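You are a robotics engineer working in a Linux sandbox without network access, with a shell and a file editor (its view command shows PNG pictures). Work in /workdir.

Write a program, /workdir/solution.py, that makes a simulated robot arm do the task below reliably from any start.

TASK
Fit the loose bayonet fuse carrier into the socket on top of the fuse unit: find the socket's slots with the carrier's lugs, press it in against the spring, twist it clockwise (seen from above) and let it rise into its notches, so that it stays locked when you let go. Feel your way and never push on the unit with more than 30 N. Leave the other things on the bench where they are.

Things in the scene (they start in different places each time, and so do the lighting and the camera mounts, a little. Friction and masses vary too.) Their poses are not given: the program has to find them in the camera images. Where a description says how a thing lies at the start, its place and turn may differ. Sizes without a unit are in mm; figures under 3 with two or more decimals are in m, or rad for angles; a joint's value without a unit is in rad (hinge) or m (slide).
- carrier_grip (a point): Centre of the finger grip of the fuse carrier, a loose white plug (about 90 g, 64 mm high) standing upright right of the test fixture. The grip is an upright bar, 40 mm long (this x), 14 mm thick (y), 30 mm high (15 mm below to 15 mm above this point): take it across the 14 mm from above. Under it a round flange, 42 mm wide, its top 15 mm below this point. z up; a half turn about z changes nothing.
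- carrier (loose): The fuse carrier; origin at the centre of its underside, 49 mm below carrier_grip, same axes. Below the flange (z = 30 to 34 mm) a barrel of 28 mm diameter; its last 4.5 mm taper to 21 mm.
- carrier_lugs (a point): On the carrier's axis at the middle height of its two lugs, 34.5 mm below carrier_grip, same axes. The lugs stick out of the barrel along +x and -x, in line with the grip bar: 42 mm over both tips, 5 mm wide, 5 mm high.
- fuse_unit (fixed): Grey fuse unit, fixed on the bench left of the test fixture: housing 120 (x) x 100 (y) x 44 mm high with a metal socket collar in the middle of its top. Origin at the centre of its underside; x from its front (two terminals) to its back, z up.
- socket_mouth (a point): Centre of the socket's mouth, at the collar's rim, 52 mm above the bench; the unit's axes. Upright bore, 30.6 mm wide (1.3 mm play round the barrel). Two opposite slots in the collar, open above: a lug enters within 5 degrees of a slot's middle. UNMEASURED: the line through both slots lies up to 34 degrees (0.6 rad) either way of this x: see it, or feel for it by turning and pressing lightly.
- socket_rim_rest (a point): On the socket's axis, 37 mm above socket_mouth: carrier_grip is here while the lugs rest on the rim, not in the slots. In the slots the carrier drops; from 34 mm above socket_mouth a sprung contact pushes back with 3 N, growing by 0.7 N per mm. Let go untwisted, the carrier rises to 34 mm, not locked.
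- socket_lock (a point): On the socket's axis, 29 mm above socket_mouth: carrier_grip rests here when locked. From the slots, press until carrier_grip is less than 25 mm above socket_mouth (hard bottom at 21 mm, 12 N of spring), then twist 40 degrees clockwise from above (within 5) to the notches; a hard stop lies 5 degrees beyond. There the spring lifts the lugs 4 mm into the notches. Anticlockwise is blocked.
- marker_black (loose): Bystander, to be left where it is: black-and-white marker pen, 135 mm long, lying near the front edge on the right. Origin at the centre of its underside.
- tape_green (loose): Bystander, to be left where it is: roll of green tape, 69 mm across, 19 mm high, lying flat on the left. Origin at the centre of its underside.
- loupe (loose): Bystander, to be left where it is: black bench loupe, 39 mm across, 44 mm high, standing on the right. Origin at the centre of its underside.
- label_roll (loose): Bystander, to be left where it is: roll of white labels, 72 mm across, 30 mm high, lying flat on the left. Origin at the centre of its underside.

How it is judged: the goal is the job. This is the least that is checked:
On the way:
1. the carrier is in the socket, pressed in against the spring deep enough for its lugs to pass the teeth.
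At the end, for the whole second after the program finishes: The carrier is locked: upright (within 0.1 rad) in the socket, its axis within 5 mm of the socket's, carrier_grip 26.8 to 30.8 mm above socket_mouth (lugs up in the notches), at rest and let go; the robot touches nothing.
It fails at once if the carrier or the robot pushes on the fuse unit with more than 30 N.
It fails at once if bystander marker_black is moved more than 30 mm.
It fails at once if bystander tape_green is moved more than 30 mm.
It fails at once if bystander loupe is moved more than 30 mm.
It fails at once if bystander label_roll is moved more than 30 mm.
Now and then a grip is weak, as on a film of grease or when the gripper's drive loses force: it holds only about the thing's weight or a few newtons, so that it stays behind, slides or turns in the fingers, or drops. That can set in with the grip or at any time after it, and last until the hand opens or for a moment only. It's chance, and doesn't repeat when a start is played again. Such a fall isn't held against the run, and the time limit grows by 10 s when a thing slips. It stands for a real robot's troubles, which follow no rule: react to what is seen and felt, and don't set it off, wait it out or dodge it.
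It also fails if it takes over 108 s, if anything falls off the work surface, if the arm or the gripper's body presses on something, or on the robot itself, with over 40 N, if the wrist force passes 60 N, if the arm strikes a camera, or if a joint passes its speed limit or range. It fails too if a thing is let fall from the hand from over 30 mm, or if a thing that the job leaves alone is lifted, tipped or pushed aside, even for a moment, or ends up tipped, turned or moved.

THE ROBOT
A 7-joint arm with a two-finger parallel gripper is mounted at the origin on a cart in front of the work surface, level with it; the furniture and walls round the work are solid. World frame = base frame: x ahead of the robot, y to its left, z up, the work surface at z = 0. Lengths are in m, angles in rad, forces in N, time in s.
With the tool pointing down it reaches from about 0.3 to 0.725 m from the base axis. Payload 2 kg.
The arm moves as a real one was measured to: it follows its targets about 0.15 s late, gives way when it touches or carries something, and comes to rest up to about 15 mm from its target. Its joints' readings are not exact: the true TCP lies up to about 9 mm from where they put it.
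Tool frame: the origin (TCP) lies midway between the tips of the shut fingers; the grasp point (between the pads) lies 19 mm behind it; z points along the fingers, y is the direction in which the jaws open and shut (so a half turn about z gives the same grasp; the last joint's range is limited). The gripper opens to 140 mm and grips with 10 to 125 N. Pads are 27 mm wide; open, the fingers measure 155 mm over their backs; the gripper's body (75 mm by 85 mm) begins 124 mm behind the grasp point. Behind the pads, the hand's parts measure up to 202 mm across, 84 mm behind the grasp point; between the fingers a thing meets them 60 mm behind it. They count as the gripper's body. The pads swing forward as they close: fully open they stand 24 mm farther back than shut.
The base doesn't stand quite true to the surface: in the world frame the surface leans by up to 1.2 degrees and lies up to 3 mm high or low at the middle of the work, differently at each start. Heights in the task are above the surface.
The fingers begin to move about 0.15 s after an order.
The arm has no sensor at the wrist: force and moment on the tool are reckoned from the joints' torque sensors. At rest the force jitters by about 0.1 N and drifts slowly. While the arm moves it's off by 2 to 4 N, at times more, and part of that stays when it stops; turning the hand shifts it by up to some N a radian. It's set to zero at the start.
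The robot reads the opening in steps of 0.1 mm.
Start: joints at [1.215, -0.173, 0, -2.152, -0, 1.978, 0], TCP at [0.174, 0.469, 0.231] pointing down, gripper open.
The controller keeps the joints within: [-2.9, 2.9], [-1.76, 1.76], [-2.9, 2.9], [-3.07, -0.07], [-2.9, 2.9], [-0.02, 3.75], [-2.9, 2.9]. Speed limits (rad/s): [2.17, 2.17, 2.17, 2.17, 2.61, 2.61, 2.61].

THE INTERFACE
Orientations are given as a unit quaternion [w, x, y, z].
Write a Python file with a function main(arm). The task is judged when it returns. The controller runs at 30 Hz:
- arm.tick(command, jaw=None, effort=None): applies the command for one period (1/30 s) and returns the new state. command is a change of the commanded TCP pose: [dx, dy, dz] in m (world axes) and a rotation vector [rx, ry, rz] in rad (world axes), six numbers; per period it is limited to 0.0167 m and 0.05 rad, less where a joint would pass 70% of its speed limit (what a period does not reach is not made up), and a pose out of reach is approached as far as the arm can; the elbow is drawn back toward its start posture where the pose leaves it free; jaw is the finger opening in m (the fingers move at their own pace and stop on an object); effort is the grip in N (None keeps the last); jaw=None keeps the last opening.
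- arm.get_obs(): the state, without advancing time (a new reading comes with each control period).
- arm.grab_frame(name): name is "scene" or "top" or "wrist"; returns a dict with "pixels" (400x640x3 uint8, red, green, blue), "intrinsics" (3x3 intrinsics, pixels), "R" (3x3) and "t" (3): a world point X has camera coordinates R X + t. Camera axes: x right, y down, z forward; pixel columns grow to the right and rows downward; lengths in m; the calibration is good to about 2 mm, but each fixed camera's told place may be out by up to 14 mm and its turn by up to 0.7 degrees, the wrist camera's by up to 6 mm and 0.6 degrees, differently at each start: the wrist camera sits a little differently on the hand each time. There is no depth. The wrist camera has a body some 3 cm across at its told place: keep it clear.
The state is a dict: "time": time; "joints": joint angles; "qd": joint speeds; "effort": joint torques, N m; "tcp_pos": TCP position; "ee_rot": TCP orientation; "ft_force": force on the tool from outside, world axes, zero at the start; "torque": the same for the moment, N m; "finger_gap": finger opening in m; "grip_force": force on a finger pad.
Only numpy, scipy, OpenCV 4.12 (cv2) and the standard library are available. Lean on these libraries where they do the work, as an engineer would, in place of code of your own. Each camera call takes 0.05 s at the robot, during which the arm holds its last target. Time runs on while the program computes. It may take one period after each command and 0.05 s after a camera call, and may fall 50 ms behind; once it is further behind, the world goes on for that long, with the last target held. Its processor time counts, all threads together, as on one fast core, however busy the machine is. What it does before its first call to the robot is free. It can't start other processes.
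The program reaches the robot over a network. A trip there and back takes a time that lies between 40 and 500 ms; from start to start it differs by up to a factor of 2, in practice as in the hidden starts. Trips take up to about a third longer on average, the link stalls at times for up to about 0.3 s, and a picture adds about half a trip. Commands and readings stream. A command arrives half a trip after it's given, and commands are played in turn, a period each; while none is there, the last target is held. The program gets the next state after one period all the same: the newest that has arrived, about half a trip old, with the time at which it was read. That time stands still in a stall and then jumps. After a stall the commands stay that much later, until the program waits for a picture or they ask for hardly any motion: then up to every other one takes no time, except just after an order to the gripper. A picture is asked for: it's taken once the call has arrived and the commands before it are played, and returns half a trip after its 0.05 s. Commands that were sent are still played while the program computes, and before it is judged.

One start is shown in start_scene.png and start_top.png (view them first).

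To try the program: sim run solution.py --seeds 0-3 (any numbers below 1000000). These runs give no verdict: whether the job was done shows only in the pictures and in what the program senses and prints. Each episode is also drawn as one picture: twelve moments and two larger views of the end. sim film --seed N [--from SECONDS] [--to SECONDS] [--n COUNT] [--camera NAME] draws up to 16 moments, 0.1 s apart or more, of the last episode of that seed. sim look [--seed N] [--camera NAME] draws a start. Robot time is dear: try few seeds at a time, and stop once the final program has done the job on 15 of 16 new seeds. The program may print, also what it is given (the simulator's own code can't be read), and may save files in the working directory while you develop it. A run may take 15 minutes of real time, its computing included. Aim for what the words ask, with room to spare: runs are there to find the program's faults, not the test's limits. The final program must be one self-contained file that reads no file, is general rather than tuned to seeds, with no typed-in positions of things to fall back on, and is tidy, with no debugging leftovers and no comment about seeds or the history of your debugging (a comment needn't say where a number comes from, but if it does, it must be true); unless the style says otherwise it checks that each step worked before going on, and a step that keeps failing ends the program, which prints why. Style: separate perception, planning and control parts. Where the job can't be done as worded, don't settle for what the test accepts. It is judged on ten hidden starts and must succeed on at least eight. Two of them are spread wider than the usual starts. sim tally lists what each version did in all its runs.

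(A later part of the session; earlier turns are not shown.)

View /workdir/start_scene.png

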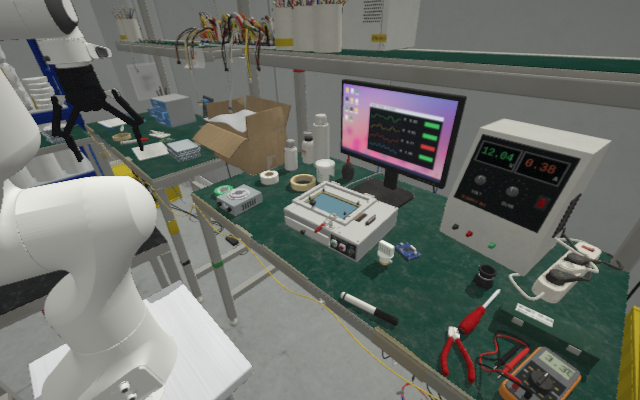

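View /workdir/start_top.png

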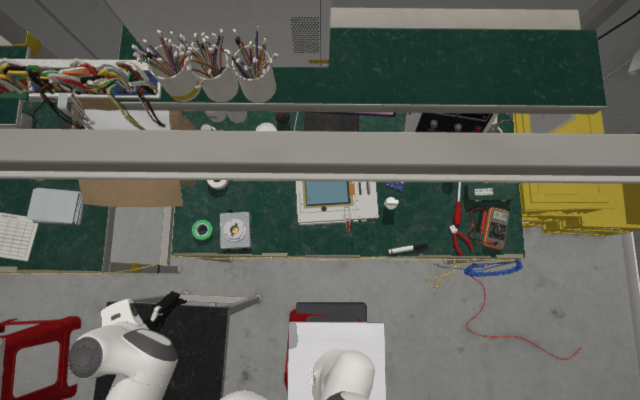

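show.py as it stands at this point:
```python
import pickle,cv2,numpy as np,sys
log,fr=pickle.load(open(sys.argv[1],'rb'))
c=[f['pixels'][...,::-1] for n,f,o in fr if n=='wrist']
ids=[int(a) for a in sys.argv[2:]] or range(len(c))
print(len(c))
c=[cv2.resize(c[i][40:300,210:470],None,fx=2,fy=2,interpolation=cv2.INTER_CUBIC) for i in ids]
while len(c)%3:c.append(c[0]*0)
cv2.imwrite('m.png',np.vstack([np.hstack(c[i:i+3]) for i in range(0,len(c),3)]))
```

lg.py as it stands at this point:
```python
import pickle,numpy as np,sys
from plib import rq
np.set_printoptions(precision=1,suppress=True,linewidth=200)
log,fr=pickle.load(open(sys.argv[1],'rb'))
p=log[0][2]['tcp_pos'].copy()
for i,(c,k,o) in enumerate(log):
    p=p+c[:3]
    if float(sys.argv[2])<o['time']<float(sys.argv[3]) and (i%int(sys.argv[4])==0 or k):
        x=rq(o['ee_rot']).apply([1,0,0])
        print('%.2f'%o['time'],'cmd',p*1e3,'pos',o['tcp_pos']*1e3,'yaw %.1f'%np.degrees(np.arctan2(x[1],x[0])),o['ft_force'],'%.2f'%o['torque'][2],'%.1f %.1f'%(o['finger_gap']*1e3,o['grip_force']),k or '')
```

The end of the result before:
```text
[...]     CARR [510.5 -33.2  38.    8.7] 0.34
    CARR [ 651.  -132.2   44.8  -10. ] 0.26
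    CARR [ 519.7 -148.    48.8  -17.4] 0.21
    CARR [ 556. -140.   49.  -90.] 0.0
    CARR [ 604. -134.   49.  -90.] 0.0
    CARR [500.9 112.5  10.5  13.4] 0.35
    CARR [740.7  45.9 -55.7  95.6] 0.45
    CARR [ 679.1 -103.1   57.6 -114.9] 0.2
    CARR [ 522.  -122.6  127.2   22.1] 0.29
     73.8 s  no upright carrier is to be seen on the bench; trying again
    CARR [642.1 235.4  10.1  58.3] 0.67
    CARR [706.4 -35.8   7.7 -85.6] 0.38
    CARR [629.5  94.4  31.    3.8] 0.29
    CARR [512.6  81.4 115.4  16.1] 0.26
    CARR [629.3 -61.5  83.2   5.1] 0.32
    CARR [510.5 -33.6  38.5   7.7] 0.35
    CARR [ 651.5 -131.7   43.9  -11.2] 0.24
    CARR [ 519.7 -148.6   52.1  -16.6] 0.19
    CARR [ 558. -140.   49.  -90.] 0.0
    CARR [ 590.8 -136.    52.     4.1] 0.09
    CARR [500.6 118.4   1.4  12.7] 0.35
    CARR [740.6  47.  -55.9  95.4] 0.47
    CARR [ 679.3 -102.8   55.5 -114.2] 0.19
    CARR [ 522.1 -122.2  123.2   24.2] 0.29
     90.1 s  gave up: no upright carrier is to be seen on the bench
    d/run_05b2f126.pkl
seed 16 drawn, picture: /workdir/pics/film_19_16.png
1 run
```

```bash
cd /workdir; python3 show.py d/run_056d065d.pkl 6 7 8; cp m.png m1.png; python3 show.py d/run_05b2f126.pkl 6 7 8; python3 -c "
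import cv2,numpy as np;cv2.imwrite('m.png',np.vstack([cv2.imread('m1.png'),cv2.imread('m.png')]))"; python3 lg.py d/run_05873272.pkl 52.5 64 6
```

View /workdir/m.png

View /workdir/pics/film_19_16.png

```text
22
22
52.58 cmd [460.8 329.2  51.5] pos [457.9 327.6  70.1] yaw 25.5 [-2.2  0.7 15.9] -0.16 10.6 67.1 
52.78 cmd [460.8 329.2  51.8] pos [457.9 327.6  70.1] yaw 25.5 [-2.3  0.7 16.3] -0.15 10.6 67.1 
52.98 cmd [460.8 329.2  54.8] pos [457.9 327.6  70.1] yaw 25.5 [-2.2  0.8 16.3] -0.15 10.6 67.1 
53.17 cmd [460.8 329.2  56.8] pos [457.9 327.6  70.1] yaw 25.5 [-2.3  0.5 16.4] -0.14 10.6 67.1 {'jaw': 0.0143}
53.22 cmd [460.8 329.2  57.1] pos [457.9 327.6  70.1] yaw 25.5 [-2.3  0.4 16.3] -0.15 10.6 67.1 {'jaw': 0.0143}
53.25 cmd [460.8 329.2  57.4] pos [457.9 327.6  70.1] yaw 25.5 [-2.1  0.6 16.4] -0.15 10.6 67.1 {'jaw': 0.0143}
53.28 cmd [460.8 329.2  57.7] pos [457.9 327.6  70.1] yaw 25.5 [-2.4  0.5 16.4] -0.14 10.6 67.1 {'jaw': 0.0143}
53.32 cmd [460.8 329.2  58. ] pos [457.9 327.6  70.1] yaw 25.5 [-2.6  0.6 16.3] -0.15 10.6 67.1 {'jaw': 0.0143}
53.35 cmd [460.8 329.2  58.3] pos [457.9 327.6  70.1] yaw 25.5 [-2.5  0.6 15.9] -0.14 10.6 67.1 {'jaw': 0.0143}
53.38 cmd [460.8 329.2  58.6] pos [457.9 327.6  70.1] yaw 25.5 [-2.4  0.5 16.1] -0.14 10.6 67.1 {'jaw': 0.0143}
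53.41 cmd [460.8 329.2  58.9] pos [457.9 327.6  70.1] yaw 25.5 [-2.6  0.6 15.9] -0.13 10.6 67.1 {'jaw': 0.0143}
53.45 cmd [460.8 329.2  59.2] pos [457.9 327.6  70.1] yaw 25.5 [-1.5  1.3 11.9] -0.11 11.7 49.3 {'jaw': 0.0143}
53.48 cmd [460.8 329.2  59.4] pos [458.  327.6  70. ] yaw 25.5 [-1.1  1.5  9.5] -0.10 13.8 4.7 {'jaw': 0.0143}
53.51 cmd [460.7 329.2  59.5] pos [457.6 327.3  69.4] yaw 25.4 [-0.   1.9  2.5] -0.09 14.2 0.5 {'jaw': 0.0143}
53.55 cmd [460.7 329.2  59.5] pos [456.8 326.7  67.4] yaw 25.4 [-1.2  1.8  3.9] -0.10 14.3 2.2 {'jaw': 0.0143}
53.57 cmd [460.7 329.2  59.5] pos [456.8 326.7  66.7] yaw 25.3 [-1.1  3.1  5. ] -0.09 14.3 3.2 {'jaw': 0.0143}
53.62 cmd [460.7 329.2  59.5] pos [457.5 327.3  65.5] yaw 25.2 [-1.4  1.4  6.6] -0.05 14.3 3.9 {'jaw': 0.0143}
53.65 cmd [460.7 329.2  59.5] pos [457.5 327.3  65.3] yaw 25.0 [-0.9  1.8  5.6] -0.04 14.3 3.4 {'jaw': 0.0143}
53.67 cmd [460.6 329.2  59.5] pos [457.5 327.3  65.3] yaw 24.9 [-1.6  1.4  5.4] -0.03 14.3 3.2 {'jaw': 0.0143}
53.71 cmd [460.6 329.2  59.5] pos [457.5 327.3  65.3] yaw 24.7 [-1.2  1.5  6.1] -0.03 14.3 3.3 {'jaw': 0.0143}
53.74 cmd [460.6 329.2  59.5] pos [457.6 327.3  65.3] yaw 24.5 [-1.   1.5  5.5] -0.03 14.3 3.2 {'jaw': 0.0143}
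53.77 cmd [460.6 329.2  59.5] pos [457.6 327.3  65.3] yaw 24.3 [-0.6  1.6  5.8] -0.04 14.3 3.2 {'jaw': 0.0143}
53.81 cmd [460.5 329.2  59.5] pos [457.6 327.2  65.3] yaw 24.0 [-0.6  1.5  5.9] -0.04 14.3 3.2 {'jaw': 0.0143}
53.85 cmd [460.5 329.2  59.5] pos [457.7 327.2  65.3] yaw 23.7 [-0.8  1.3  5.3] -0.02 14.3 3.2 {'jaw': 0.0143}
53.88 cmd [460.5 329.2  59.5] pos [457.8 327.2  65.3] yaw 23.4 [-1.1  1.3  5.2] 0.00 14.3 3.2 {'jaw': 0.0143}
53.92 cmd [460.5 329.2  59.5] pos [457.8 327.1  65.3] yaw 23.0 [-1.2  1.4  5.2] 0.00 14.3 3.2 {'jaw': 0.0143}
53.95 cmd [460.4 329.2  59.5] pos [457.9 327.1  65.3] yaw 22.7 [-1.3  1.5  5.4] 0.01 14.3 3.2 {'jaw': 0.0143}
53.97 cmd [460.4 329.2  59.5] pos [457.9 327.1  65.4] yaw 22.5 [-1.3  1.5  5.5] 0.01 14.3 3.2 {'jaw': 0.0143}
54.01 cmd [460.4 329.2  59.5] pos [458.  327.   65.4] yaw 22.0 [-0.6  1.8  6.1] -0.05 14.3 3.2 {'jaw': 0.0143}
54.04 cmd [460.3 329.2  59.5] pos [458.1 326.9  65.4] yaw 21.6 [-0.6  1.6  5.9] -0.04 14.3 3.2 {'jaw': 0.0143}
54.08 cmd [460.3 329.2  59.5] pos [458.1 326.9  65.4] yaw 21.0 [-0.8  2.1  5.6] -0.05 14.3 3.3 {'jaw': 0.0143}
54.11 cmd [460.3 329.2  59.5] pos [458.1 327.   65.4] yaw 20.7 [-0.9  2.1  5.7] -0.03 14.3 3.4 {'jaw': 0.0143}
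54.14 cmd [460.2 329.2  59.5] pos [458.1 327.   65.4] yaw 20.2 [-1.   1.8  6.1] -0.02 14.3 3.4 {'jaw': 0.0143}
54.17 cmd [460.2 329.2  59.5] pos [458.1 327.   65.4] yaw 19.7 [-0.9  2.2  6.2] -0.02 14.3 3.4 {'jaw': 0.0143}
54.22 cmd [460.1 329.2  59.5] pos [458.2 327.1  65.4] yaw 19.1 [-0.9  1.9  6.2] -0.02 14.3 3.4 {'jaw': 0.0143}
54.24 cmd [460.1 329.2  59.5] pos [458.2 327.1  65.4] yaw 18.7 [-0.8  1.8  6. ] -0.01 14.3 3.4 {'jaw': 0.0143}
54.28 cmd [460.1 329.2  59.5] pos [458.2 327.2  65.4] yaw 18.0 [-1.1  2.   6.2] 0.03 14.3 3.3 {'jaw': 0.0143}
54.32 cmd [460.  329.2  59.5] pos [458.2 327.2  65.4] yaw 17.4 [-1.1  1.8  6.2] 0.05 14.3 3.1 {'jaw': 0.0143}
54.35 cmd [460.  329.3  59.5] pos [458.2 327.3  65.5] yaw 16.9 [-0.9  2.3  6.3] 0.02 14.3 2.9 {'jaw': 0.0143}
54.37 cmd [460.  329.3  59.5] pos [458.2 327.4  65.5] yaw 16.6 [-1.1  2.4  6. ] 0.05 14.3 3.0 {'jaw': 0.0143}
54.42 cmd [459.9 329.3  59.5] pos [458.2 327.6  65.5] yaw 15.7 [-1.1  2.5  6. ] 0.04 14.3 3.0 {'jaw': 0.0143}
54.45 cmd [459.9 329.3  59.5] pos [458.2 327.8  65.5] yaw 15.1 [-1.2  2.3  6. ] 0.07 14.3 2.9 {'jaw': 0.0143}
54.48 cmd [459.8 329.3  59.5] pos [458.2 327.9  65.5] yaw 14.7 [-1.1  2.5  5.6] 0.07 14.3 2.9 {'jaw': 0.0143}
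54.50 cmd [459.8 329.3  59.5] pos [458.2 328.   65.5] yaw 14.2 [-0.7  2.3  5.5] 0.06 14.3 3.6 {'jaw': 0.0143}
54.54 cmd [459.8 329.3  59.5] pos [458.1 328.   65.5] yaw 13.4 [-2.2  2.4  5.3] 0.15 14.3 5.2 {'jaw': 0.0143}
54.58 cmd [459.7 329.3  59.5] pos [458.1 328.1  65.5] yaw 12.6 [-1.   2.   5.2] 0.24 14.3 7.3 {'jaw': 0.0143}
54.61 cmd [459.7 329.3  59.5] pos [458.  328.1  65.5] yaw 12.2 [-1.4  1.9  5.4] 0.31 14.3 8.8 {'jaw': 0.0143}
54.65 cmd [459.7 329.3  59.5] pos [458.  328.1  65.5] yaw 11.5 [-0.9  1.6  5.5] 0.39 14.3 11.1 {'jaw': 0.0143}
54.68 cmd [459.6 329.3  59.5] pos [458.  328.2  65.5] yaw 10.9 [-0.8  1.2  5.7] 0.46 14.3 13.2 {'jaw': 0.0143}
54.71 cmd [459.6 329.4  59.5] pos [458.  328.2  65.5] yaw 10.5 [-0.7  1.3  6.2] 0.53 14.4 14.8 {'jaw': 0.0143}
54.75 cmd [459.5 329.4  59.5] pos [458.  328.2  65.5] yaw 9.9 [-1.5  1.   6.4] 0.73 14.4 17.5 {'jaw': 0.0143}
54.78 cmd [460.  329.3  59.5] pos [458.  328.2  65.5] yaw 9.4 [-1.4  0.9  6.8] 0.80 14.4 19.8 {'jaw': 0.0143}
54.80 cmd [460.  329.3  59.5] pos [458.  328.2  65.5] yaw 9.1 [-1.   0.7  7. ] 0.82 14.4 20.9 {'jaw': 0.0143}
54.84 cmd [460.  329.3  59.7] pos [458.  328.2  65.5] yaw 8.5 [-0.7  0.7  7.5] 0.93 14.4 23.8 {'jaw': 0.0143}
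54.88 cmd [460.  329.3  60. ] pos [458.  328.2  65.6] yaw 7.8 [-0.7  1.   7.9] 1.04 14.4 26.7 {'jaw': 0.0143}
54.91 cmd [460.  329.3  60.3] pos [458.  328.2  65.6] yaw 7.5 [-0.7  1.   7.5] 1.10 14.5 28.4 {'jaw': 0.0143}
54.93 cmd [460.  329.3  60.7] pos [458.  328.3  65.6] yaw 7.1 [-0.8  1.3  7.6] 1.18 14.5 30.2 {'jaw': 0.0143}
54.98 cmd [460.  329.3  61.2] pos [458.  328.3  65.6] yaw 6.5 [-0.7  1.   7.5] 1.24 14.5 33.0 {'jaw': 0.0143}
55.00 cmd [460.  329.3  61.7] pos [458.  328.3  65.6] yaw 6.4 [-0.6  0.9  7.4] 1.27 14.5 32.3 {'jaw': 0.0143}
55.05 cmd [460.  329.3  62.2] pos [458.  328.4  65.6] yaw 6.4 [-2.1  0.2  8.4] 1.15 14.5 32.6 {'jaw': 0.0143}
55.08 cmd [460.  329.3  62.8] pos [458.  328.4  65.6] yaw 6.4 [-1.9  0.4  8.5] 1.14 14.5 32.8 {'jaw': 0.0143}
55.11 cmd [460.  329.3  63.3] pos [458.  328.4  65.6] yaw 6.4 [-2.   0.5  8.6] 1.15 14.5 32.8 {'jaw': 0.0143}
55.14 cmd [460.  329.3  63.8] pos [458.  328.4  65.6] yaw 6.4 [-2.   0.4  8.4] 1.15 14.5 32.8 {'jaw': 0.0143}
55.17 cmd [460.  329.3  64.3] pos [458.  328.4  65.6] yaw 6.4 [-2.1  0.3  8.4] 1.15 14.5 32.8 {'jaw': 0.0143}
55.21 cmd [460.  329.3  64.7] pos [458.  328.4  65.6] yaw 6.4 [-2.1  0.2  8.2] 1.16 14.5 32.7 {'jaw': 0.0143}
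55.25 cmd [460.  329.3  65. ] pos [458.  328.4  65.6] yaw 6.4 [-2.3  0.1  7.9] 1.16 14.5 32.6 {'jaw': 0.0143}
55.27 cmd [460.  329.3  65.3] pos [458.  328.4  65.6] yaw 6.4 [-2.4  0.4  7.6] 1.16 14.5 32.5 {'jaw': 0.0143}
55.31 cmd [460.  329.3  65.5] pos [458.  328.4  65.7] yaw 6.4 [-2.6  0.4  7.2] 1.16 14.5 32.4 {'jaw': 0.0143}
55.35 cmd [460.  329.3  65.5] pos [458.  328.4  65.7] yaw 6.4 [-2.5  0.5  6.5] 1.17 14.5 32.2 {'jaw': 0.0143}
55.38 cmd [460.  329.3  65.5] pos [458.  328.4  65.7] yaw 6.4 [-2.4  0.3  6.2] 1.16 14.5 32.1 {'jaw': 0.025}
55.58 cmd [460.  329.3  65.5] pos [458.1 328.4  65.8] yaw 6.4 [-2.4  0.4  4.9] 1.16 14.5 31.9 
55.78 cmd [460.  329.3  64.5] pos [459.1 328.9  66.6] yaw 5.4 [-2.2  0.8  3.2] 0.07 24.9 2.3 
55.98 cmd [460.  329.3  61.5] pos [459.1 328.9  66.7] yaw 4.9 [-1.7  1.5  3. ] 0.10 24.9 2.3 
56.18 cmd [460.  329.3  58.5] pos [459.1 328.9  66.7] yaw 4.9 [-1.5  1.5  3. ] 0.10 24.9 2.3 
56.38 cmd [460.  329.3  55.5] pos [459.1 328.8  66.6] yaw 4.8 [-1.  2.  4.] 0.10 24.9 2.7 
56.58 cmd [460.  329.3  52.5] pos [459.  328.7  66.3] yaw 4.8 [-0.7  2.2  5. ] 0.09 24.9 3.2 
56.78 cmd [460.  329.3  49.5] pos [459.  328.7  64.6] yaw 4.8 [-0.9  1.8  7.3] 0.08 24.9 3.9 
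56.98 cmd [460.  329.3  46.9] pos [458.9 328.7  62.7] yaw 4.8 [-1.3  1.7  9. ] 0.08 24.9 4.4 
57.18 cmd [460.  329.3  44.7] pos [458.9 328.7  60.9] yaw 4.8 [-1.6  2.  10.3] 0.07 25.0 5.0 
57.38 cmd [460.  329.3  42.7] pos [458.9 328.6  59.6] yaw 4.7 [-1.3  1.6 11.2] 0.05 25.0 5.5 
57.58 cmd [460.  329.3  41.1] pos [458.9 328.6  58.5] yaw 4.7 [-1.3  2.1 12.5] 0.02 25.0 5.9 
57.77 cmd [460.  329.3  40.3] pos [458.9 328.6  58.3] yaw 4.7 [-1.8  1.6 14.7] 0.02 25.0 7.0 
57.98 cmd [460.  329.3  40.3] pos [458.9 328.6  58.3] yaw 4.7 [-2.2  1.4 15.5] 0.02 25.0 7.5 
58.17 cmd [460.  329.3  41.7] pos [458.9 328.6  58.3] yaw 4.7 [-2.1  1.6 15.8] 0.02 25.0 7.5 
58.38 cmd [460.  329.3  44.3] pos [458.9 328.6  58.3] yaw 4.7 [-2.   1.5 15.7] 0.02 25.0 7.5 
58.48 cmd [460.  329.3  44.5] pos [458.9 328.6  58.3] yaw 4.7 [-2.   1.4 15.7] 0.02 25.0 7.5 {'jaw': 0.0, 'effort': 60}
58.58 cmd [460.  329.3  44.5] pos [458.9 328.6  58.3] yaw 4.7 [-2.   1.6 15.7] 0.03 25.0 7.5 
58.78 cmd [460.  329.3  44.5] pos [459.  327.9  58.5] yaw 4.7 [-0.6  4.3 14.5] -0.07 17.5 11.5 
58.98 cmd [460.  329.3  44.5] pos [459.6 327.9  58.8] yaw 4.6 [-3.2  1.  15.5] 0.02 11.8 62.9 
59.17 cmd [460.  329.3  45.1] pos [459.6 327.9  58.8] yaw 4.6 [-3.1  0.9 15.6] 0.02 11.8 62.9 
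59.38 cmd [459.9 329.3  46.6] pos [459.6 327.9  58.8] yaw 4.6 [-3.1  0.8 15.9] 0.02 11.8 62.9 
59.58 cmd [459.8 329.4  48.1] pos [459.7 328.   58.8] yaw 4.2 [-2.8  1.3 15. ] 0.05 11.8 62.9 
59.78 cmd [459.7 329.5  49.2] pos [459.7 328.   58.9] yaw 2.7 [-2.4  2.2 13.5] 0.04 11.8 62.5 
59.98 cmd [459.6 329.7  49.9] pos [459.8 328.1  58.9] yaw 0.2 [-2.9  1.7 12.6] 0.10 11.8 62.3 
60.18 cmd [459.4 329.9  50.2] pos [459.8 328.1  59. ] yaw -3.0 [-2.2  1.2 11.4] 0.07 11.8 62.2 
60.38 cmd [459.3 330.   50.2] pos [459.7 328.2  59. ] yaw -6.5 [-2.   0.9 10.6] 0.09 11.8 62.0 
60.57 cmd [459.2 330.2  50.2] pos [459.7 328.3  59. ] yaw -9.8 [-2.4  1.7 10.5] 0.14 11.8 61.9 
60.77 cmd [459.1 330.3  50.2] pos [459.7 328.3  59. ] yaw -13.2 [-1.8  1.7 10.5] 0.11 11.8 61.7 
60.98 cmd [459.1 330.3  50.2] pos [459.7 328.4  59. ] yaw -16.0 [-2.1  1.3 10.8] 0.15 11.8 61.7 
61.18 cmd [459.1 330.3  50.2] pos [459.7 328.4  59. ] yaw -17.7 [-1.2  2.  11.1] 0.06 11.8 61.8 
61.38 cmd [459.1 330.3  50.2] pos [459.7 328.4  59. ] yaw -18.2 [-0.8  2.  11.2] 0.04 11.8 61.8 
61.57 cmd [459.1 330.3  51.1] pos [459.7 328.4  59. ] yaw -18.4 [-1.   1.8 11. ] 0.05 11.8 61.8 
61.78 cmd [459.1 330.3  53.9] pos [459.7 328.4  59. ] yaw -18.4 [-1.1  1.8 11. ] 0.06 11.8 61.6 
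61.98 cmd [459.1 330.3  56.7] pos [459.8 328.5  59.2] yaw -18.4 [-2.3  1.2 10.7] 0.06 11.8 61.2 
62.18 cmd [459.1 330.3  59.5] pos [460.1 328.6  59.8] yaw -18.4 [-3.8 -0.3  9.6] 0.01 11.8 60.2 
62.38 cmd [459.1 330.3  62.3] pos [460.1 328.7  60.9] yaw -18.5 [-3.6 -0.1  8.1] 0.01 11.8 60.0 
62.58 cmd [459.1 330.3  65.1] pos [460.  328.7  62.7] yaw -18.5 [-3.1 -0.   6.5] -0.03 11.8 59.9 
62.78 cmd [459.1 330.3  67.9] pos [460.  328.7  64.4] yaw -18.5 [-2.7  0.1  4.9] -0.04 11.8 59.8 
62.98 cmd [459.1 330.3  70.7] pos [460.  328.7  66. ] yaw -18.5 [-1.9  0.1  3.8] -0.09 11.8 59.7 
63.18 cmd [459.1 330.3  73.5] pos [460.  328.7  67.3] yaw -18.5 [-1.1  1.4 -0. ] -0.11 11.8 59.7 
63.38 cmd [459.1 330.3  75.5] pos [460.1 328.7  67.3] yaw -18.5 [-1.3  1.4 -1.3] -0.10 11.8 59.5 
63.58 cmd [459.1 330.3  77.1] pos [460.3 328.9  67.7] yaw -18.6 [ 0.  -0.3 -2.6] -0.08 13.6 9.9 
63.78 cmd [459.1 330.3  78.4] pos [460.4 328.9  68.8] yaw -18.6 [-0.1 -0.8 -2.4] -0.05 13.6 9.5 
63.98 cmd [459.1 330.3  79.1] pos [460.4 328.9  69.6] yaw -18.6 [ 1.3  1.2 -7.5] -0.05 11.4 64.1
```

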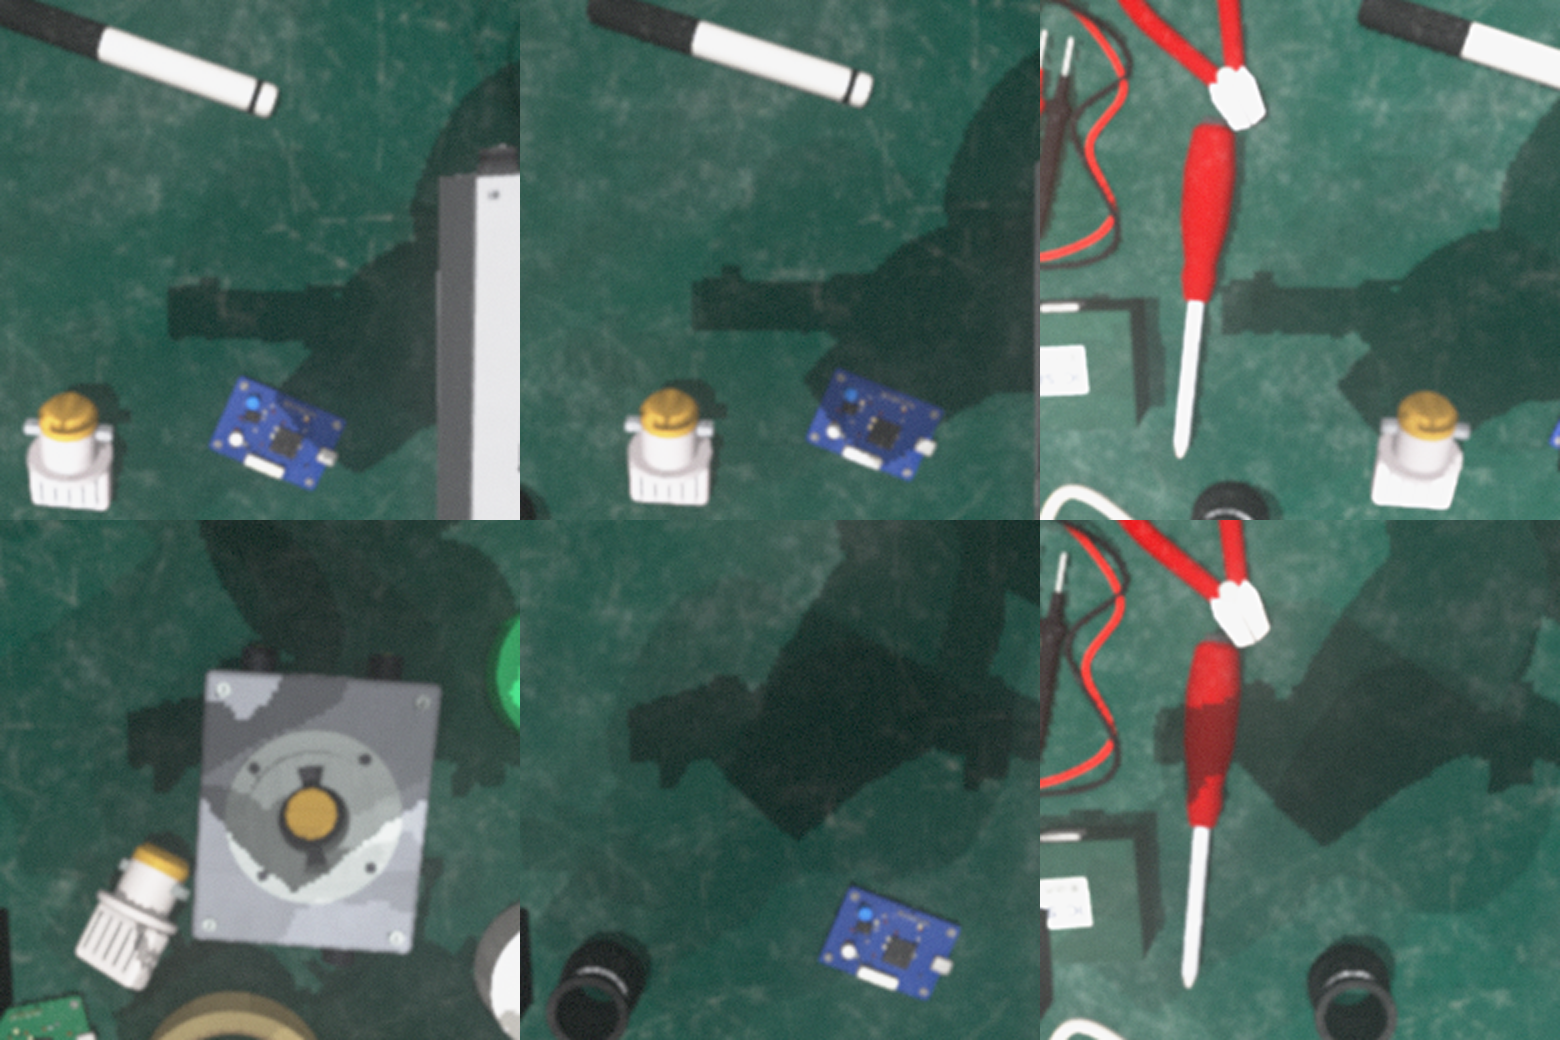

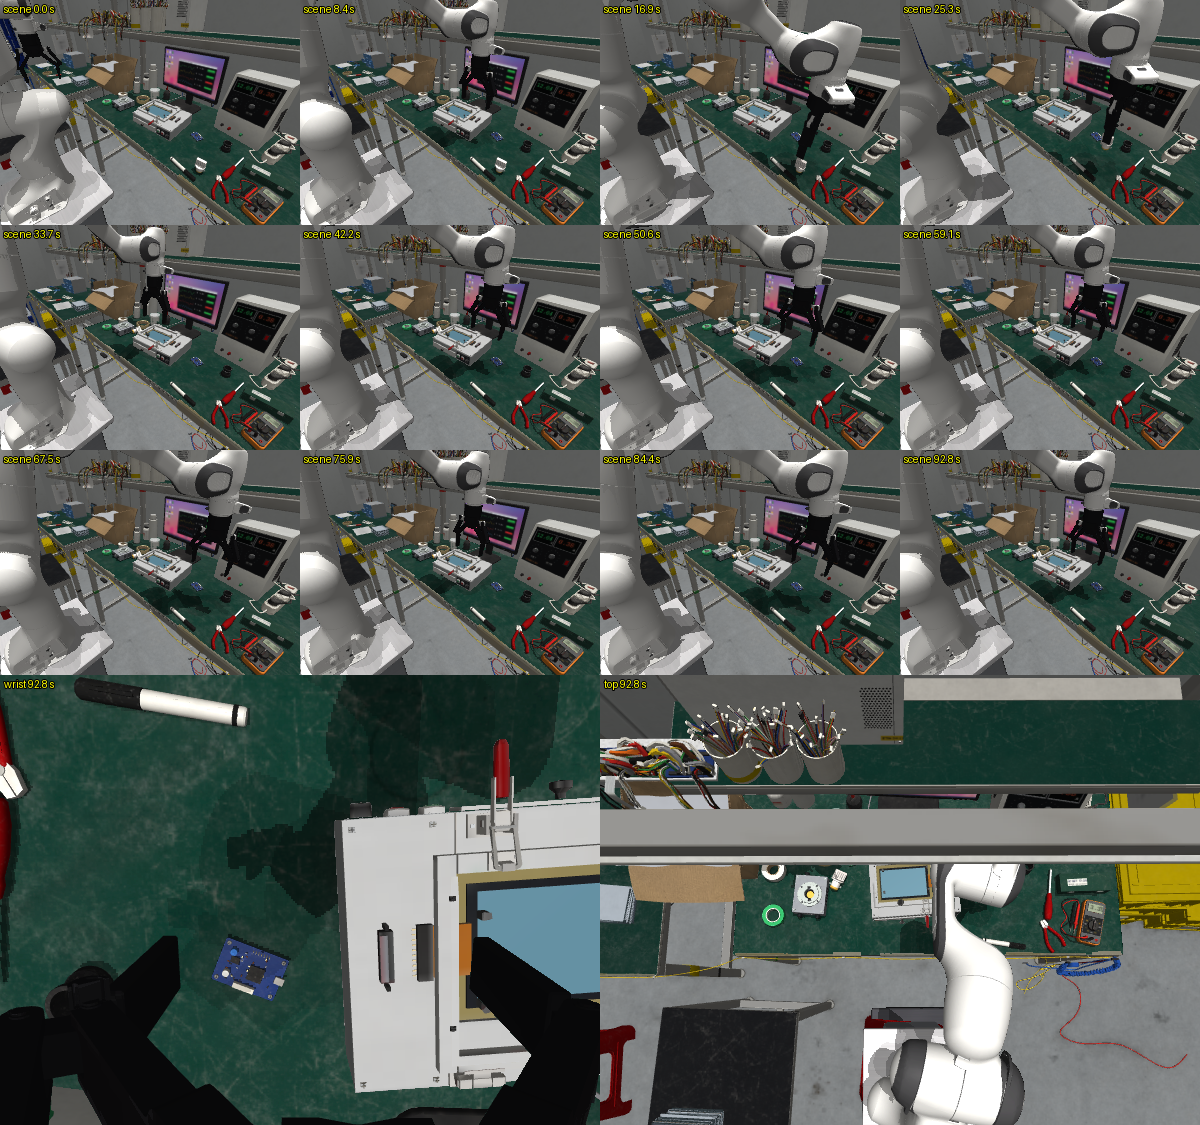

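```bash
cd /workdir; cat > scan.py <<'E'
import pickle,numpy as np,glob,os
for fn in sorted(glob.glob('d/run_*.pkl'),key=os.path.getmtime):
    log,fr=pickle.load(open(fn,'rb'));jaw=1;t0=0;ev=[]
    for c,k,o in log:
        if 'jaw' in k: jaw=k['jaw'];t0=o['time']
        if jaw==0 and o['time']>t0+1.2 and o['grip_force']<50: ev.append((round(o['time'],2),round(o['grip_force'],1),round(o['finger_gap']*1e3,1)))
    print(fn,len(ev),ev[:30:3])
E
python3 scan.py; python3 lg.py d/run_05873272.pkl 17 35 10
```

```text
d/run_0478c37f.pkl 0 []
d/run_0534d4f2.pkl 0 []
d/run_059a29b5.pkl 0 []
d/run_0564b4b6.pkl 0 []
d/run_0585125e.pkl 0 []
d/run_05278f46.pkl 0 []
d/run_0557075d.pkl 0 []
d/run_054b04d3.pkl 0 []
d/run_053f9a0c.pkl 0 []
d/run_0566f7ef.pkl 0 []
d/run_059570b0.pkl 0 []
d/run_0560d39e.pkl 0 []
d/run_05a5edd5.pkl 5 [(31.41, 5.3, 13.8), (31.51, 5.3, 13.8)]
d/run_05873272.pkl 11 [(63.48, 30.9, 12.8), (63.58, 9.9, 13.6), (63.68, 9.7, 13.6), (63.78, 9.5, 13.6)]
d/run_056d065d.pkl 0 []
d/run_05b2f126.pkl 151 [(22.02, 30.3, 12.8), (22.1, 18.5, 13.2), (22.22, 18.2, 13.3), (22.31, 18.2, 13.3), (22.42, 18.2, 13.3), (22.5, 18.2, 13.3), (22.62, 18.2, 13.3), (22.72, 18.2, 13.3), (22.81, 18.2, 13.3), (22.9, 18.2, 13.3)]
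17.29 cmd [ 540.2 -286.4   45.9] pos [ 535.6 -280.8   49.5] yaw 60.6 [-0.3  0.7  0.7] -0.06 34.0 0.0 
17.33 cmd [ 540.2 -286.4   45.9] pos [ 535.6 -280.8   48.9] yaw 60.6 [-0.1  0.7  0.4] -0.05 34.0 0.0 {'jaw': 0.0, 'effort': 60}
17.62 cmd [ 540.2 -286.4   45.9] pos [ 535.8 -280.9   47.9] yaw 60.6 [-0.1  0.5  1.3] -0.04 28.1 0.0 
17.97 cmd [ 540.2 -286.4   45.9] pos [ 536.3 -281.2   48.2] yaw 60.6 [-1.2  0.9  2.4] -0.05 11.2 60.4 
18.30 cmd [ 540.1 -286.1   48.6] pos [ 536.3 -281.2   48.2] yaw 60.6 [-1.3  0.8  2.4] -0.04 11.2 60.4 
18.62 cmd [ 540.  -285.6   56.5] pos [ 536.4 -281.3   48.3] yaw 60.6 [-1.2  1.1  1.1] -0.05 11.2 60.3 
18.96 cmd [ 539.2 -284.9   64.6] pos [ 539.8 -283.    51.6] yaw 60.6 [-1.3  0.8 -1.8] -0.04 11.2 60.2 
19.30 cmd [ 536.6 -283.2   67.9] pos [ 543.7 -285.    59.8] yaw 60.6 [-0.2  0.9 -2.4] -0.09 11.2 60.2 
19.63 cmd [ 536.6 -283.2   67.9] pos [ 542.6 -284.3   62. ] yaw 60.6 [ 0.3  0.9 -2.3] -0.08 11.2 60.2 
20.24 cmd [ 536.6 -283.2   87.4] pos [ 542.4 -284.2   62. ] yaw 60.6 [ 0.3  0.7 -2.3] -0.08 10.6 65.3 
20.57 cmd [ 536.6 -283.2  124.6] pos [ 544.1 -284.8   87. ] yaw 60.6 [ 0.4  0.5 -2.5] -0.07 10.6 65.3 
20.91 cmd [ 536.6 -283.2  141.1] pos [ 542.4 -283.4  124.8] yaw 60.6 [-0.1  0.7 -1.3] -0.07 10.6 65.3 
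21.24 cmd [ 536.6 -283.2  166.7] pos [ 543.4 -283.8  138.4] yaw 60.6 [-0.4  0.9 -3. ] -0.08 10.6 65.3 
21.57 cmd [ 536.3 -270.6  167.1] pos [ 542.3 -282.9  164.6] yaw 60.6 [ 0.2 -0.2 -1.8] 0.01 10.6 65.3 
21.91 cmd [ 535.3 -230.6  167.1] pos [ 544.1 -267.8  161.6] yaw 61.2 [ 0.4 -1.3 -1.3] 0.05 10.6 65.4 
22.24 cmd [ 533.7 -169.1  167.1] pos [ 543.5 -221.7  162.1] yaw 59.7 [-0.1 -1.4 -1.9] 0.10 10.6 65.4 
22.57 cmd [531.8 -92.4 167.1] pos [ 538.1 -155.6  162.9] yaw 57.1 [ 0.1 -0.7 -1.7] 0.05 10.6 65.4 
22.91 cmd [529.7  -6.4 167.1] pos [531.6 -74.  163.5] yaw 53.7 [ 0.1 -1.4 -2.2] 0.12 10.6 65.4 
23.23 cmd [527.4  82.6 167.1] pos [527.4   9.9 163.7] yaw 50.0 [-0.  -0.  -2.4] -0.00 10.6 65.4 
23.57 cmd [525.3 168.5 167.1] pos [520.5  99.8 164.4] yaw 45.8 [ 0.4 -0.6 -0.9] 0.05 10.6 65.4 
23.91 cmd [523.4 245.2 167.1] pos [513.6 183.5 168.6] yaw 41.6 [-0.9 -1.1 -1.2] 0.17 10.6 65.4 
24.23 cmd [521.8 306.7 167.1] pos [515.3 256.3 166.7] yaw 38.0 [ 0.1 -0.2 -2.2] 0.03 10.6 65.4 
24.57 cmd [520.8 346.7 167.1] pos [517.2 317.5 166. ] yaw 35.1 [ 0.1 -1.  -1.1] 0.10 10.6 65.4 
24.90 cmd [520.5 359.3 166.7] pos [516.8 354.  165.7] yaw 33.2 [-0.3  0.3 -0.6] 0.05 10.6 65.4 
25.23 cmd [520.5 359.3 136.5] pos [518.5 362.3 163.8] yaw 32.4 [-1.   0.4 -0.5] 0.02 10.6 65.4 
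25.57 cmd [520.5 359.3 117.6] pos [512.4 356.9 131.9] yaw 32.3 [-1.   0.7 -1.2] -0.00 10.6 65.4 
25.90 cmd [520.5 359.3 117.6] pos [514.3 357.7 114.4] yaw 32.3 [-1.7  0.8 -1.1] 0.06 10.6 65.4 
26.24 cmd [520.5 359.3 117.6] pos [515.7 356.7 113.8] yaw 32.3 [-1.2  1.5 -0.9] -0.03 10.6 65.4 
26.57 cmd [520.5 359.3 117.6] pos [516.8 355.6 113.2] yaw 32.2 [-0.7  0.9 -0.8] -0.01 10.6 65.4 
26.89 cmd [520.5 359.3 117.6] pos [517.7 354.6 113. ] yaw 32.2 [-1.5  0.9 -0.9] 0.01 10.6 65.4 
27.24 cmd [520.5 359.3 117.6] pos [518.6 353.7 112.9] yaw 32.2 [-1.1  0.8 -1.2] 0.02 10.6 65.4 
27.57 cmd [520.5 359.3 117.6] pos [518.7 353.7 112.8] yaw 32.0 [-0.7  1.1 -1.2] -0.02 10.6 65.4 
28.28 cmd [519.2 358.6 117.5] pos [518.9 353.7 112.7] yaw 31.8 [-1.   0.9 -1. ] 0.02 10.6 65.4 
28.62 cmd [488.5 339.7 117. ] pos [517.5 353.3 112.5] yaw 31.8 [ 0.7  1.  -1. ] -0.04 10.6 65.4 
28.95 cmd [460.7 322.7 116.5] pos [486.3 335.2 111.2] yaw 31.8 [ 1.4  1.5 -2.1] -0.22 10.6 65.4 
29.27 cmd [460.4 322.5 116.5] pos [460.2 317.8 113.6] yaw 31.8 [-0.   0.6 -1.1] -0.14 10.6 65.4 
29.60 cmd [460.3 325.6 111.8] pos [460.4 317.2 113.3] yaw 31.7 [ 0.3  0.7 -0.5] -0.09 10.6 65.4 
29.94 cmd [460.1 329.3 105.1] pos [459.6 319.8 109.2] yaw 31.3 [ 0.2 -0.2  0.1] -0.00 10.6 65.4 
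30.28 cmd [460.6 331.4  98.5] pos [458.5 322.9 103.5] yaw 30.9 [-0.1 -0.2 -0.6] 0.02 10.6 65.4 
30.62 cmd [461.5 332.4  94.8] pos [457.6 324.1  98.7] yaw 30.8 [-0.   0.4  0.4] -0.03 10.6 65.4 
30.95 cmd [462.7 332.8  94.1] pos [458.  325.2  95.2] yaw 30.9 [0.4 0.5 0.6] -0.06 10.6 65.4 
31.27 cmd [463.7 332.9  93.5] pos [458.1 325.3  94.9] yaw 31.0 [0.4 0.7 1.2] -0.05 10.6 65.4 
31.62 cmd [464.6 332.8  92.8] pos [458.6 325.8  94.3] yaw 31.0 [-0.3  1.1  1.2] -0.06 10.6 65.5 
31.95 cmd [465.  332.3  90.9] pos [459.5 326.9  93.8] yaw 31.0 [-1.2  1.   1.9] -0.07 10.6 65.6 
32.27 cmd [465.  332.3  85.9] pos [459.6 327.1  93.6] yaw 31.0 [-2.1  0.9  3.6] -0.06 10.6 65.7 
32.61 cmd [465.4 331.7  83.5] pos [458.8 327.   86.2] yaw 31.0 [-1.   3.  -0.1] -0.10 10.6 65.5 
32.95 cmd [465.4 331.7  78.5] pos [459.  327.   84.9] yaw 31.0 [-1.3  2.6  1.1] -0.12 10.6 65.6 
33.28 cmd [465.4 331.7  73.5] pos [459.  327.   84.4] yaw 31.0 [-1.7  2.4  5.2] -0.14 10.6 66.0 
33.62 cmd [465.4 331.7  68.6] pos [459.  327.   84.2] yaw 31.0 [-2.3  1.9  9.7] -0.11 10.6 66.5 
33.93 cmd [465.4 331.7  65.2] pos [459.1 327.1  84. ] yaw 30.9 [-3.   1.3 13.7] -0.10 10.6 66.9 
34.28 cmd [465.4 331.7  64. ] pos [459.1 327.1  83.8] yaw 30.9 [-3.6  0.9 16.8] -0.09 10.6 67.2 
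34.62 cmd [465.4 331.7  65.7] pos [459.1 327.1  83.8] yaw 30.9 [-3.3  1.  17.3] -0.10 10.6 67.3 
34.95 cmd [465.4 331.7  69.4] pos [459.1 327.1  83.8] yaw 30.9 [-3.4  0.9 16.5] -0.10 10.6 67.2
```

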